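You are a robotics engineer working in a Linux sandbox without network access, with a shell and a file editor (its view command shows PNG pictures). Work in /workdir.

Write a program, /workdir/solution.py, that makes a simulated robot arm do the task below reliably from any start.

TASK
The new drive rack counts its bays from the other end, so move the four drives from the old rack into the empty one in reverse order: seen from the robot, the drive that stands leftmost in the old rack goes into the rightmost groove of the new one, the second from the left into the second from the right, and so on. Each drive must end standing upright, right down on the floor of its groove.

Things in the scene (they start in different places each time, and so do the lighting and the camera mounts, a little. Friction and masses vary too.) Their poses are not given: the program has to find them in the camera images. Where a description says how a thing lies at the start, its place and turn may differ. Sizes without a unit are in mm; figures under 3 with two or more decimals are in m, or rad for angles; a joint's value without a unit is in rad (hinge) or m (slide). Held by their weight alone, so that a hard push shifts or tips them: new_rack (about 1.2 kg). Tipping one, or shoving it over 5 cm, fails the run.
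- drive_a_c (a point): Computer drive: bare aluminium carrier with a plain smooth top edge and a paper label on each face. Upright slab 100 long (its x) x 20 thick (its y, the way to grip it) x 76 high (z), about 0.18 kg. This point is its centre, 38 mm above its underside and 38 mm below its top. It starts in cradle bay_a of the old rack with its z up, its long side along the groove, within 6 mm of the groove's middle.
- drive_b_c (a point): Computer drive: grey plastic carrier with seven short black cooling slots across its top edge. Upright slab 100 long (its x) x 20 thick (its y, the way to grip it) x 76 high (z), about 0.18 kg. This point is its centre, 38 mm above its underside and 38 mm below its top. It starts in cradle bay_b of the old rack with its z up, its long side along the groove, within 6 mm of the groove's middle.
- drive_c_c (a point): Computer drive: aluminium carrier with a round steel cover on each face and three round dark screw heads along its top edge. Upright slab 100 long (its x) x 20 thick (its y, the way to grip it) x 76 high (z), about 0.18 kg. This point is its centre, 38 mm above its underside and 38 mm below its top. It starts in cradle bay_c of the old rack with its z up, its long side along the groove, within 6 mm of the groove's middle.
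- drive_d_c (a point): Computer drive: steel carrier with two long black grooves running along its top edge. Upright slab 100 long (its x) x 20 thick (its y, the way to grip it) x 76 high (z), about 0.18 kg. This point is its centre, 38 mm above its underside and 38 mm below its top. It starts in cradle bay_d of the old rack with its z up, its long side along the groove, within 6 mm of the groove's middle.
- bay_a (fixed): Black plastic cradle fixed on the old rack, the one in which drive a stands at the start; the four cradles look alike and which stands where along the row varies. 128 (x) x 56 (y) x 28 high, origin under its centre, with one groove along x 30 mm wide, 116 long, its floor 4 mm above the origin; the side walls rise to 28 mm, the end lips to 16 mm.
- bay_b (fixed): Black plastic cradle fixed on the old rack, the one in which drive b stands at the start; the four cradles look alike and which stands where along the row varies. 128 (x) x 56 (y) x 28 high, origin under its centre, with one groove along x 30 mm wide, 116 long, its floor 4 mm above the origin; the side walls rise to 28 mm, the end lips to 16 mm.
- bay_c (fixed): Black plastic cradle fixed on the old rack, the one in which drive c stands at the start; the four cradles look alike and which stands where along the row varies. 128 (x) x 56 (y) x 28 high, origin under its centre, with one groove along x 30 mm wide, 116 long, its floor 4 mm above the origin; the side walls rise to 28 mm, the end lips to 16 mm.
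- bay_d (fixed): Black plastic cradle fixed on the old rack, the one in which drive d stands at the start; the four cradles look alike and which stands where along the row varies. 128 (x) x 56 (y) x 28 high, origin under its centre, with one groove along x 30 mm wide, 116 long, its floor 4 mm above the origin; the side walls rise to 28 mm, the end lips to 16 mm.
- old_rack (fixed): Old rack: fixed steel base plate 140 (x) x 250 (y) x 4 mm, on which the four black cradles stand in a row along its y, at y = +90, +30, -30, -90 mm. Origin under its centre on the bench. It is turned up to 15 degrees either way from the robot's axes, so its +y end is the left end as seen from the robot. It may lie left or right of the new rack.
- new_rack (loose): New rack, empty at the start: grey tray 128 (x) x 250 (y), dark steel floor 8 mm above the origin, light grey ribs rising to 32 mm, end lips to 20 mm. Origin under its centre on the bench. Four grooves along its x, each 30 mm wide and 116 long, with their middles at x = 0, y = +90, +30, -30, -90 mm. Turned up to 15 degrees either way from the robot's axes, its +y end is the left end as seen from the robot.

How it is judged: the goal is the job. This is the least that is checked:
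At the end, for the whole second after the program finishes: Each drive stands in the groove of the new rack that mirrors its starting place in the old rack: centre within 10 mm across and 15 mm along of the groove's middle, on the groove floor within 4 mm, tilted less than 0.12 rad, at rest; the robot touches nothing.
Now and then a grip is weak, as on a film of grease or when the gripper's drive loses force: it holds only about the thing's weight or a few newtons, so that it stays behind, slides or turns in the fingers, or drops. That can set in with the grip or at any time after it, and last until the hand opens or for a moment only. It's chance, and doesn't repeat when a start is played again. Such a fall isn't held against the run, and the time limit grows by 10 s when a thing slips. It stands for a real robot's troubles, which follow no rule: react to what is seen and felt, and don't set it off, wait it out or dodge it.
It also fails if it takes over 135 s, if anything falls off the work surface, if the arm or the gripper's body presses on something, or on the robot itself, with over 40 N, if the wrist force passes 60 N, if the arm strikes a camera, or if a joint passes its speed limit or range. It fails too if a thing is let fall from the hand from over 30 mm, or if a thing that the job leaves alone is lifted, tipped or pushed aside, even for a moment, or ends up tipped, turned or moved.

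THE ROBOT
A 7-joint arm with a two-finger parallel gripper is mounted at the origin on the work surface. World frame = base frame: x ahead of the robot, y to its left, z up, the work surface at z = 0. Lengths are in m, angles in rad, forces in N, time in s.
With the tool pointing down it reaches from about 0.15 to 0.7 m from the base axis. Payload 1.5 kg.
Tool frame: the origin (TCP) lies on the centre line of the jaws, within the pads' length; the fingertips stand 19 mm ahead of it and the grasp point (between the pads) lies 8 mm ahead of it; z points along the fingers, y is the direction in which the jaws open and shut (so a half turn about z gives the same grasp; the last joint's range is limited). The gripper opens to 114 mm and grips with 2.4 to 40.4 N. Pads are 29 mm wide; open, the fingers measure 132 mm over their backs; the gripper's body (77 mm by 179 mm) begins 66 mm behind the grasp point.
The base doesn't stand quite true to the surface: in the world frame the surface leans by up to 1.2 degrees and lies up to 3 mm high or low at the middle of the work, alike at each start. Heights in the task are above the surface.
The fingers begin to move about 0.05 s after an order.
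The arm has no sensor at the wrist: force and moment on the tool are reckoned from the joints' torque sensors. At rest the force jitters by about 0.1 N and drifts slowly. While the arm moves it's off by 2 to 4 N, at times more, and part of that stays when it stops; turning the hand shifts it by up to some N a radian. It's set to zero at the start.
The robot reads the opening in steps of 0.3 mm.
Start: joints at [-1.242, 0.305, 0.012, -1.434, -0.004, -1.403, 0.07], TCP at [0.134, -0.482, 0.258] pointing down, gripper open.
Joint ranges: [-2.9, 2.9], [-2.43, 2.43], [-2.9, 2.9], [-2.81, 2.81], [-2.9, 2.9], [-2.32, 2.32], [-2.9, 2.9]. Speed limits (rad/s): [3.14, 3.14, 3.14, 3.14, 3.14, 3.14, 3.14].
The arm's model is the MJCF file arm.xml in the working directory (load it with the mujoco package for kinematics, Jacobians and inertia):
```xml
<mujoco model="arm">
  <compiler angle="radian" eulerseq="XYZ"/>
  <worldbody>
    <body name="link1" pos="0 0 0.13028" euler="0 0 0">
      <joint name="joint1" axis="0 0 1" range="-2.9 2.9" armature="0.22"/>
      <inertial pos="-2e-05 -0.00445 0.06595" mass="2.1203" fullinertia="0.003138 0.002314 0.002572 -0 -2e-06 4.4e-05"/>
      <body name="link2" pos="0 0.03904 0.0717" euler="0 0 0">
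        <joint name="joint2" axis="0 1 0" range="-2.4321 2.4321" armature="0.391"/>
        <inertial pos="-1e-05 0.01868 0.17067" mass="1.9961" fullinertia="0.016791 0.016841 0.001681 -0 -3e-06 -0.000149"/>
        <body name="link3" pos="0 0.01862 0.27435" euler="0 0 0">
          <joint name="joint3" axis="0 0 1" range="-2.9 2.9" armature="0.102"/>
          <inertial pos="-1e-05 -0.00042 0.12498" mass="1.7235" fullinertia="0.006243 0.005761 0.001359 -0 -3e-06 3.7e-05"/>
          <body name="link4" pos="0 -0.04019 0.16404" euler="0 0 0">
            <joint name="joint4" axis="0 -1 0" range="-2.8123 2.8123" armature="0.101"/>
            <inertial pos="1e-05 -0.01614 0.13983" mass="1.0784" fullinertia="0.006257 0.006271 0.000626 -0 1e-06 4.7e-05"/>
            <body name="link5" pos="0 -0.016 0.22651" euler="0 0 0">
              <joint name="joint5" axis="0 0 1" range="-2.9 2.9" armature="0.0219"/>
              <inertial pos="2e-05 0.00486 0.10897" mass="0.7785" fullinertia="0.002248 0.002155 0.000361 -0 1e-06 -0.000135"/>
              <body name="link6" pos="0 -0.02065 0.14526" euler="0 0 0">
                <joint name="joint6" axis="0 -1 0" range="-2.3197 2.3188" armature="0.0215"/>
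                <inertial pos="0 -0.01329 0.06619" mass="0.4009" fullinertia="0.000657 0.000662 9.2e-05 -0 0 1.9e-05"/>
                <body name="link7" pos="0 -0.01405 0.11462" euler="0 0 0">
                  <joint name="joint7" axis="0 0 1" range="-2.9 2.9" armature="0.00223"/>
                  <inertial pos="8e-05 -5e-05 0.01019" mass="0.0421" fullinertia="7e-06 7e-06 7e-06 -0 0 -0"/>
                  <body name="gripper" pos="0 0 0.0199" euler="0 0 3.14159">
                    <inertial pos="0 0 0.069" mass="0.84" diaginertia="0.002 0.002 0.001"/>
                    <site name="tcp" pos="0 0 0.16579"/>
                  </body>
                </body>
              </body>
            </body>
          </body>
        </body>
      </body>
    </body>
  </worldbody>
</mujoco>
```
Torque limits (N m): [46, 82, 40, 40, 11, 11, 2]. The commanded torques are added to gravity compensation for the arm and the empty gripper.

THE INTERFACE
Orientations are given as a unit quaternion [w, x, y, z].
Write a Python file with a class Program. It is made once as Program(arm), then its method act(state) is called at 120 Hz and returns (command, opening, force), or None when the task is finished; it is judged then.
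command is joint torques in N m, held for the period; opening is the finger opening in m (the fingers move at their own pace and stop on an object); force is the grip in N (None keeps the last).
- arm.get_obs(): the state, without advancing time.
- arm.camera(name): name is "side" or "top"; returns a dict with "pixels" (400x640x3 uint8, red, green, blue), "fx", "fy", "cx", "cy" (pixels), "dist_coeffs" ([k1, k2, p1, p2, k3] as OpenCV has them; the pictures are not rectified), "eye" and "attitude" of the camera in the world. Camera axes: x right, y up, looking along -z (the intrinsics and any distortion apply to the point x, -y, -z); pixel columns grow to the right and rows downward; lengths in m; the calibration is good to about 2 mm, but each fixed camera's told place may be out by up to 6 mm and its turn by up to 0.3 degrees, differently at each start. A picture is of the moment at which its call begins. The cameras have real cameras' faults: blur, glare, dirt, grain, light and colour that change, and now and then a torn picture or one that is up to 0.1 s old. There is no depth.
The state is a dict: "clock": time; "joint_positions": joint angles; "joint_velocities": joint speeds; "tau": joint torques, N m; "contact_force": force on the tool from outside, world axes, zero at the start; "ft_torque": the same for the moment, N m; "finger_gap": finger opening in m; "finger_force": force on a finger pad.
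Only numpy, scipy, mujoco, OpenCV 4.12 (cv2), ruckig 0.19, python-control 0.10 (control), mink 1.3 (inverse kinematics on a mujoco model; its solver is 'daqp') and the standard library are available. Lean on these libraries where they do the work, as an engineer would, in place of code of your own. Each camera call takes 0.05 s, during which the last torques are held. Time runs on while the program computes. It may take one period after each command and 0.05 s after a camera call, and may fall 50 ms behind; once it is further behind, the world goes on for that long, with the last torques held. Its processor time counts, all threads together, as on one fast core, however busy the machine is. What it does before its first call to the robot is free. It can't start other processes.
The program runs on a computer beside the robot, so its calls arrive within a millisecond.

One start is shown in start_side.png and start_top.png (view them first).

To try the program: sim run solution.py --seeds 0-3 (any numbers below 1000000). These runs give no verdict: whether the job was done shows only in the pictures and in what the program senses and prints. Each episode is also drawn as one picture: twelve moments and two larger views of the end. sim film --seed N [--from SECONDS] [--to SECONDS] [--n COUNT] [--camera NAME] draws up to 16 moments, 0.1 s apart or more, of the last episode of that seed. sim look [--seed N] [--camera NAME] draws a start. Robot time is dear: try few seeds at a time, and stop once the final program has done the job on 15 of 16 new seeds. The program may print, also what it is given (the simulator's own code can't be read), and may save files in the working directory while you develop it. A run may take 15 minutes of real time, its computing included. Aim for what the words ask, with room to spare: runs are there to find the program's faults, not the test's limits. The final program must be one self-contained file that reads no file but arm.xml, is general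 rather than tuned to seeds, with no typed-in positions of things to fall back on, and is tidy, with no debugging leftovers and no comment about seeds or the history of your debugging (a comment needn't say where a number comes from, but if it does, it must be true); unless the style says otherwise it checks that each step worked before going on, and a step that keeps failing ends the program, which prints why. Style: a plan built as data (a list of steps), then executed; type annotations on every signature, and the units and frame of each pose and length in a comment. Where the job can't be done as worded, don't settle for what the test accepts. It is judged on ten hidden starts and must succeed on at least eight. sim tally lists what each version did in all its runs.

View /workdir/start_side.png

View /workdir/start_top.png

```bash
cd /workdir; ls -la; sim --help; sim run --help; sim look --help; sim film --help; nproc; python -V
```

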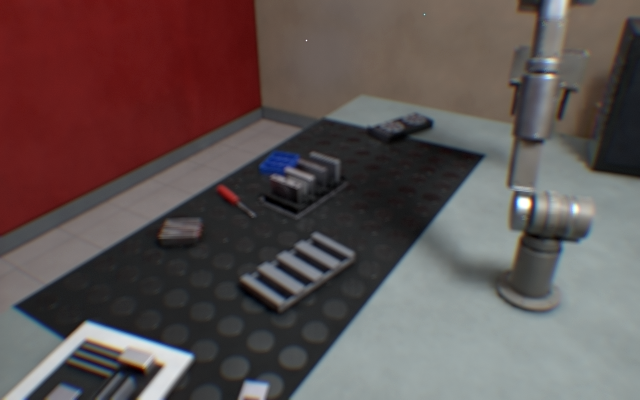

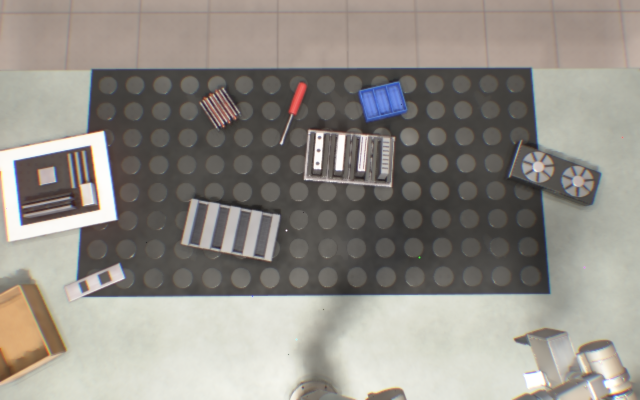

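```text
total 552
drwxr-xr-x  3 agent agent   4096 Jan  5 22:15 .
drwxr-xr-x 23 root  root    4096 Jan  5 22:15 ..
-rw-r--r--  1 agent agent   2403 Jan  1  1970 arm.xml
drwxr-xr-x  2 agent agent   4096 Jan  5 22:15 pics
-rw-r--r--  1 agent agent 281516 Jan  1  1970 start_side.png
-rw-r--r--  1 agent agent 263756 Jan  1  1970 start_top.png
usage: sim [-h] {run,look,film,tally} ...

positional arguments:
  {run,look,film,tally}

options:
  -h, --help            show this help message and exit
usage: sim run [-h] [--seeds SEEDS] [--film] program

positional arguments:
  program

options:
  -h, --help     show this help message and exit
  --seeds SEEDS
  --film
usage: sim look [-h] [--seed SEED] [--camera CAMERA]

options:
  -h, --help       show this help message and exit
  --seed SEED
  --camera CAMERA
usage: sim film [-h] [--seed SEED] [--from START] [--to STOP] [--n N]
                [--camera CAMERA]

options:
  -h, --help       show this help message and exit
  --seed SEED
  --from START
  --to STOP
  --n N
  --camera CAMERA
4
Python 3.13.15
```

```bash
cd /workdir; for s in 0 1 2 3; do sim look --seed $s; done; ls -la pics; cat > probe.py <<'E'
import numpy as np, pickle, time
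class Program:
    def __init__(s, arm):
        s.arm=arm
    def act(s, st):
        print(st)
        out={}
        for n in ("top","side"):
            out[n]=[s.arm.camera(n) for i in range(5)]
            print({k:v for k,v in out[n][0].items() if k!='pixels'})
        print(s.arm.get_obs())
        pickle.dump(out,open(f"cam_{time.time():.0f}.pkl","wb"))
        return None
E
sim run probe.py --seeds 0-1; ls; sim tally
```

```text
picture: /workdir/pics/look_1.png
picture: /workdir/pics/look_2.png
picture: /workdir/pics/look_3.png
picture: /workdir/pics/look_4.png
total 1128
drwxr-xr-x 2 agent agent   4096 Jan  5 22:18 .
drwxr-xr-x 3 agent agent   4096 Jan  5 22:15 ..
-rw-r--r-- 1 agent agent 275949 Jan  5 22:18 look_1.png
-rw-r--r-- 1 agent agent 263322 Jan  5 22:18 look_2.png
-rw-r--r-- 1 agent agent 273628 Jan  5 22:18 look_3.png
-rw-r--r-- 1 agent agent 323705 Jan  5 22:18 look_4.png
seed 0: ran (1.8 s)
  peaks (forces smoothed over 0.04 s; joint_speed as a share of its limit): {'wrist_N': 1.54, 'joint_speed': 0.05}
  printed:
    {'clock': 0.0, 'joint_positions': array([-1.23974949e+00,  3.09197551e-01,  1.49762176e-02, -1.43872298e+00,
            1.42503845e-03, -1.40051043e+00,  6.88862583e-02]), 'joint_velocities': array([ 2.73773890e-03, -3.24422707e-04, -6.46741917e-04, -1.11291289e-05,
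            4.81681699e-04,  1.21361076e-03,  1.19324680e-04]), 'tau': array([ -0.2623147 , -15.69341437,  -0.64330003,   8.26911548,
            -0.37682683,  -0.06322876,   0.03042637]), 'contact_force': array([0., 0., 0.]), 'ft_torque': array([-0.00199967, -0.00129346, -0.00300783]), 'finger_force': 0.0, 'finger_gap': 0.11436500000000001}
    {'fx': 507.3555555555556, 'fy': 506.9222222222223, 'cx': 313.5777777777778, 'cy': 194.65555555555554, 'dist_coeffs': array([0., 0., 0., 0., 0.]), 'eye': array([0.31690002, 0.03273039, 1.38541502]), 'attitude': array([-0.70238644, -0.05468756,  0.07006159,  0.70622513])}
    {'fx': 509.1, 'fy': 509.1, 'cx': 317.3, 'cy': 206.6, 'dist_coeffs': array([-0.0003,  0.    ,  0.    ,  0.    ,  0.    ]), 'eye': array([-0.07095325,  0.99814304,  0.74971864]), 'attitude': array([-0.25294537, -0.13020116,  0.47679443,  0.8317051 ])}
    {'clock': 0.5, 'joint_positions': array([-1.24364056e+00,  3.09410731e-01,  1.45730458e-02, -1.43877107e+00,
            5.55995475e-04, -1.39996013e+00,  6.76771678e-02]), 'joint_velocities': array([ 2.85275444e-04,  9.57659071e-05,  5.20560794e-04,  7.94236778e-05,
           -1.76502979e-04,  6.43427393e-04, -1.36834148e-04]), 'tau': array([ 7.56692537e-01, -1.71093372e+01, -1.21073328e-01,  8.79959062e+00,
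            6.52760927e-03, -3.41583152e-01, -9.03773366e-02]), 'contact_force': array([-1.2152817 , -1.72169237, -1.97210121]), 'ft_torque': array([-0.264311  ,  0.23967661, -0.07441585]), 'finger_force': 0.0, 'finger_gap': 0.11436500000000001}
seed 1: ran (1.8 s)
  peaks (forces smoothed over 0.04 s; joint_speed as a share of its limit): {'wrist_N': 1.54, 'joint_speed': 0.05}
  printed:
    {'clock': 0.0, 'joint_positions': array([-1.23971471e+00,  3.09229424e-01,  1.49277161e-02, -1.43875760e+00,
            1.43486291e-03, -1.40041844e+00,  6.88175163e-02]), 'joint_velocities': array([ 2.85096295e-03, -3.68741656e-05,  8.30485689e-04,  6.58698784e-04,
            5.78873984e-04,  6.25889557e-04,  3.41151226e-04]), 'tau': array([ -0.25789429, -15.66052237,  -0.62748764,   8.30826973,
            -0.34752705,  -0.05059592,   0.02991137]), 'contact_force': array([0., 0., 0.]), 'ft_torque': array([ 0.00296815, -0.006791  ,  0.00200919]), 'finger_force': 0.0, 'finger_gap': 0.11436500000000001}
    {'fx': 507.3555555555556, 'fy': 506.9222222222223, 'cx': 313.5777777777778, 'cy': 194.65555555555554, 'dist_coeffs': array([0., 0., 0., 0., 0.]), 'eye': array([0.29935216, 0.04372243, 1.40622332]), 'attitude': array([-0.69755487, -0.05899315,  0.07078165,  0.71058214])}
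    {'fx': 509.1, 'fy': 509.1, 'cx': 317.3, 'cy': 206.6, 'dist_coeffs': array([-0.0003,  0.    ,  0.    ,  0.    ,  0.    ]), 'eye': array([-0.07141508,  1.01275796,  0.76384609]), 'attitude': array([-0.23499544, -0.13814967,  0.4716058 ,  0.83861778])}
    {'clock': 0.5, 'joint_positions': array([-1.24355515e+00,  3.09397404e-01,  1.45176537e-02, -1.43874808e+00,
            5.49916634e-04, -1.40000969e+00,  6.76331370e-02]), 'joint_velocities': array([-0.0003186 ,  0.00010692, -0.00079951,  0.00030959,  0.00088631,
           -0.00026559,  0.00022999]), 'tau': array([ -0.524796  , -15.6819847 ,  -0.99960603,   8.92126615,
            -0.54686404,   0.29480289,   0.02744535]), 'contact_force': array([0.20481904, 2.20161255, 0.09863215]), 'ft_torque': array([0.03619064, 0.01029633, 0.04004596]), 'finger_force': 0.0, 'finger_gap': 0.11436500000000001}
2 run
arm.xml
cam_1799187494.pkl
pics
probe.py
start_side.png
start_top.png
version 1, probe.py: 2 runs, on seeds 0-1; peak wrist force 2 N, highest fall 0 mm, largest shift of a thing to be left alone 0 mm
The program as it stands hasn't run.
```

```bash
cd /workdir; for s in 0 1 2 3 4 5 6 7; do sim look --seed $s --camera top; done; python -c "
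import cv2,numpy as np
I=[cv2.imread(f'pics/look_{i}.png') for i in range(1,13)]
print([i.shape for i in I])
cv2.imwrite('m.png',np.vstack([np.hstack(I[k:k+3]) for k in range(0,12,3)]))"
```

View /workdir/m.png

```text
picture: /workdir/pics/look_5.png
picture: /workdir/pics/look_6.png
picture: /workdir/pics/look_7.png
picture: /workdir/pics/look_8.png
picture: /workdir/pics/look_9.png
picture: /workdir/pics/look_10.png
picture: /workdir/pics/look_11.png
picture: /workdir/pics/look_12.png
[(400, 640, 3), (400, 640, 3), (400, 640, 3), (400, 640, 3), (400, 640, 3), (400, 640, 3), (400, 640, 3), (400, 640, 3), (400, 640, 3), (400, 640, 3), (400, 640, 3), (400, 640, 3)]
```

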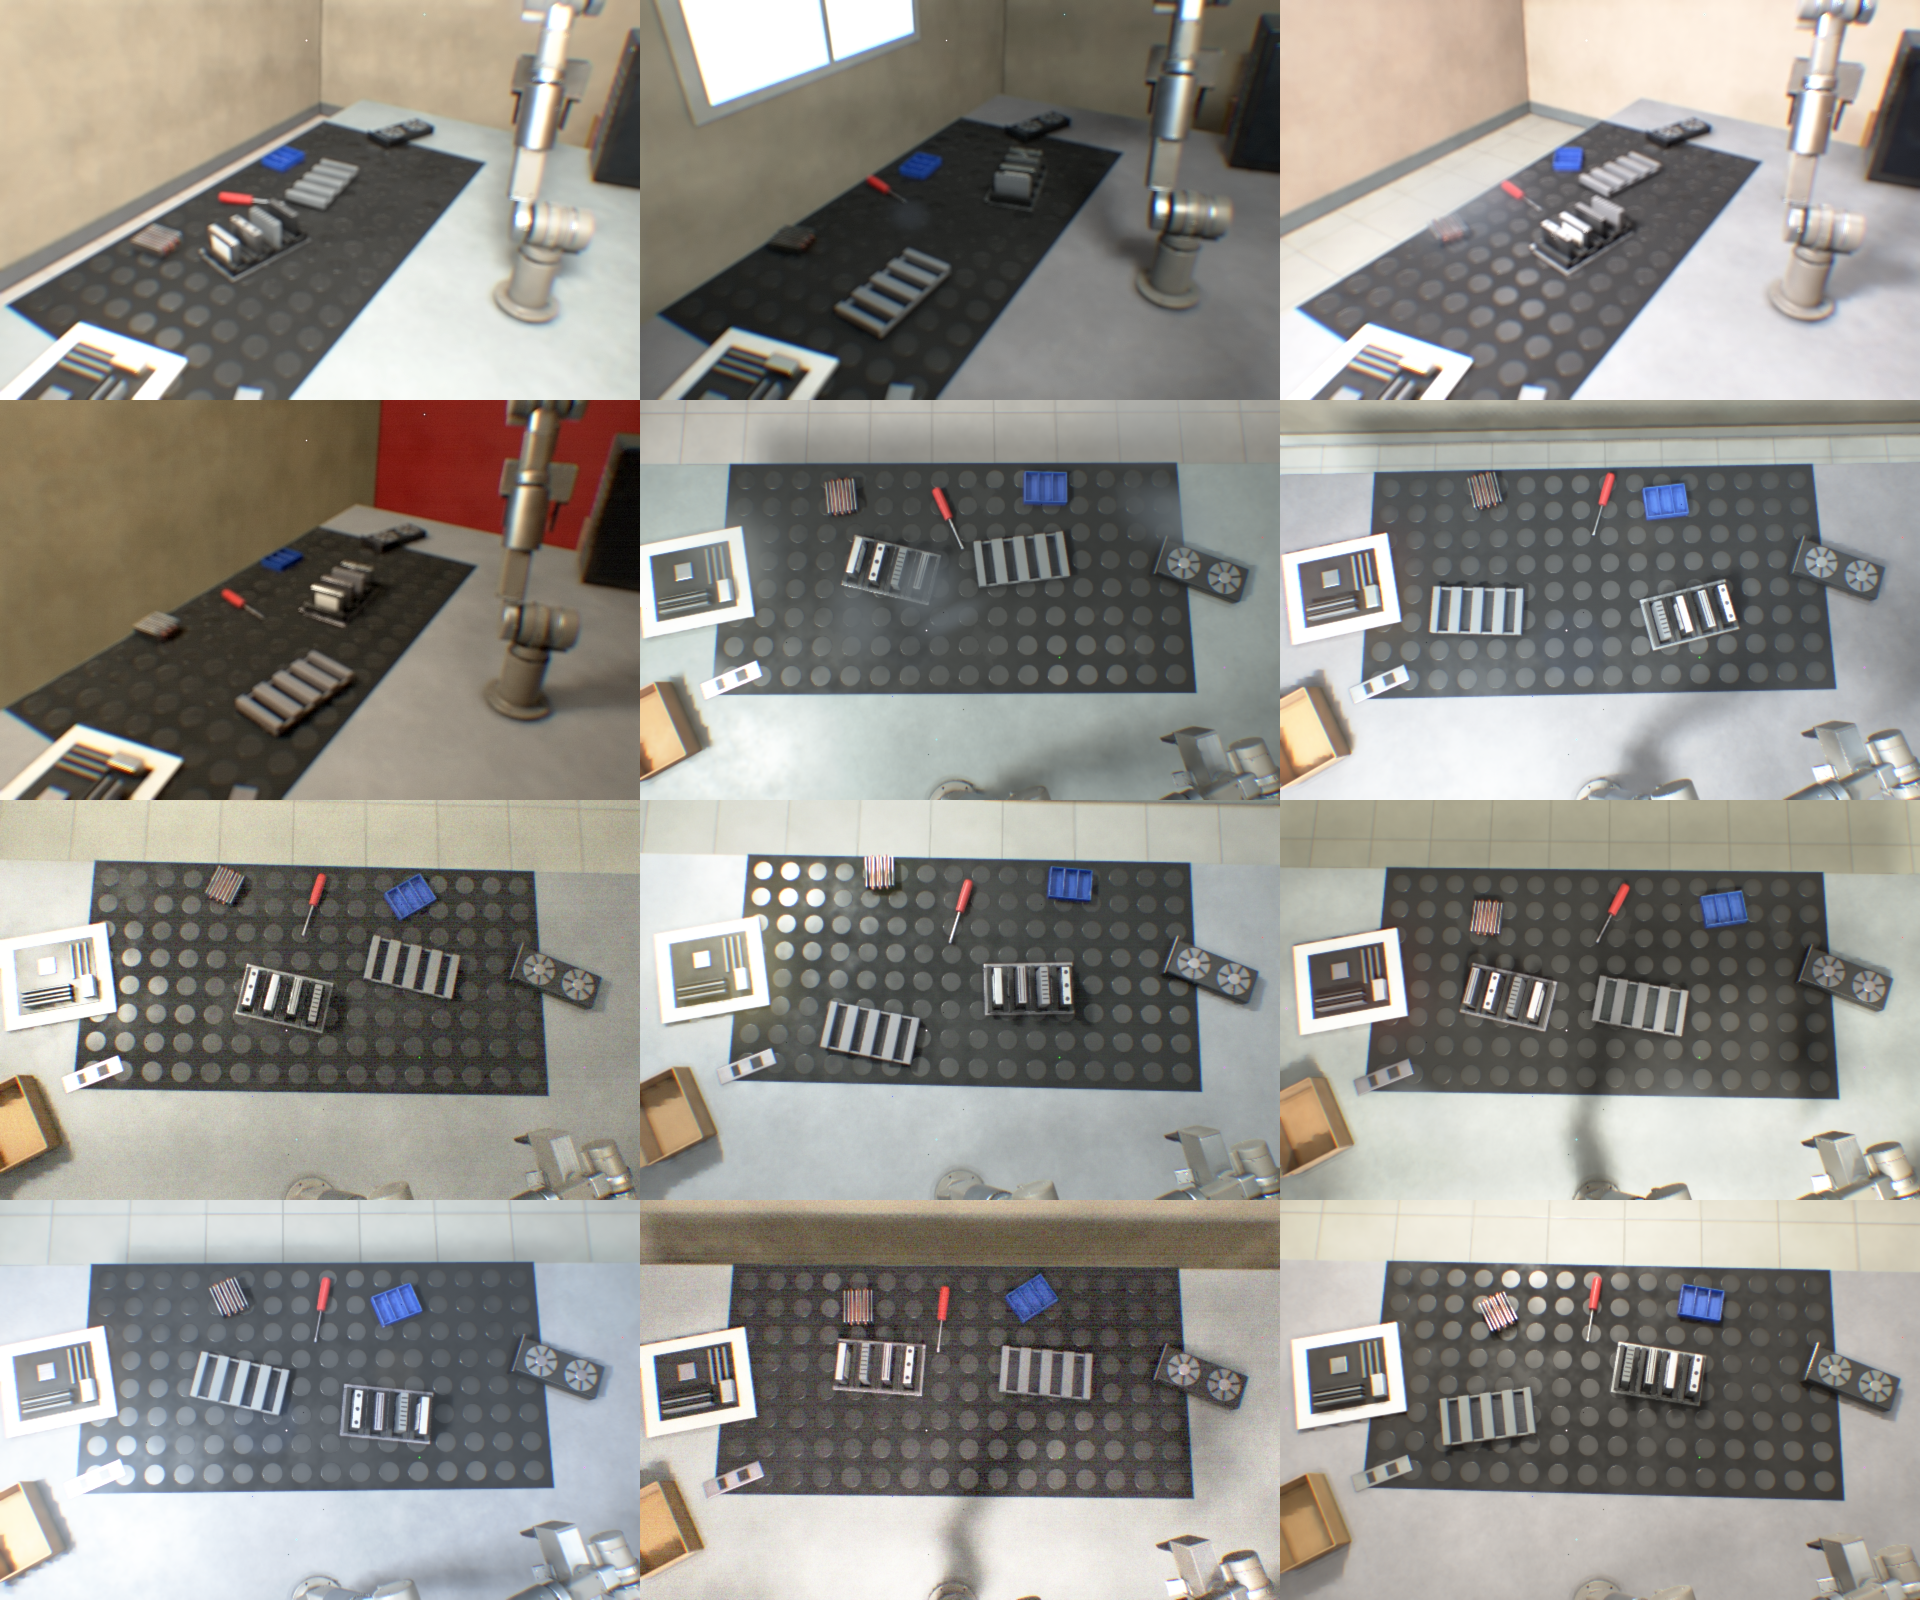

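```bash
cd /workdir; rm cam_*.pkl; mkdir -p data; cat > probe.py <<'E'
import numpy as np, pickle, time
class Program:
    def __init__(s, arm):
        s.arm=arm
    def act(s, st):
        out={}
        for n in ("top","side"):
            out[n]=[s.arm.camera(n) for i in range(5)]
        k=int(abs(out['top'][0]['eye'][0])*1e7)
        print(k)
        pickle.dump(out,open(f"cam_{k}.pkl","wb"))
        return None
E
sim run probe.py --seeds 0-11 > p.log; python - <<'E'
import re,os
t=open('p.log').read()
for s,k in re.findall(r'seed (\d+):.*?printed:\s+(\d+)',t,re.S): os.rename(f'cam_{k}.pkl',f'data/s{s}.pkl')
import pickle,cv2,numpy as np
from scipy.spatial.transform import Rotation as R
rows=[]
for s in range(6):
    d=pickle.load(open(f'data/s{s}.pkl','rb'))
    im=np.median([c['pixels'] for c in d['top']],0).astype(np.uint8)[120:270,140:470,::-1]
    rows.append(cv2.resize(im,None,fx=3,fy=3,interpolation=cv2.INTER_CUBIC))
cv2.imwrite('m.png',np.vstack([np.hstack(rows[k:k+2]) for k in (0,2,4)]))
rows=[]
for s in range(6):
    d=pickle.load(open(f'data/s{s}.pkl','rb'))
    im=np.median([c['pixels'] for c in d['side']],0).astype(np.uint8)[130:350,190:420,::-1]
    rows.append(cv2.resize(im,None,fx=3,fy=3,interpolation=cv2.INTER_CUBIC))
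cv2.imwrite('m2.png',np.vstack([np.hstack(rows[k:k+3]) for k in (0,3)]))
E
ls pics data
```

View /workdir/m.png

View /workdir/m2.png

```text
data:
s0.pkl
s1.pkl
s10.pkl
s11.pkl
s2.pkl
s3.pkl
s4.pkl
s5.pkl
s6.pkl
s7.pkl
s8.pkl
s9.pkl

pics:
look_1.png
look_10.png
look_11.png
look_12.png
look_2.png
look_3.png
look_4.png
look_5.png
look_6.png
look_7.png
look_8.png
look_9.png
```

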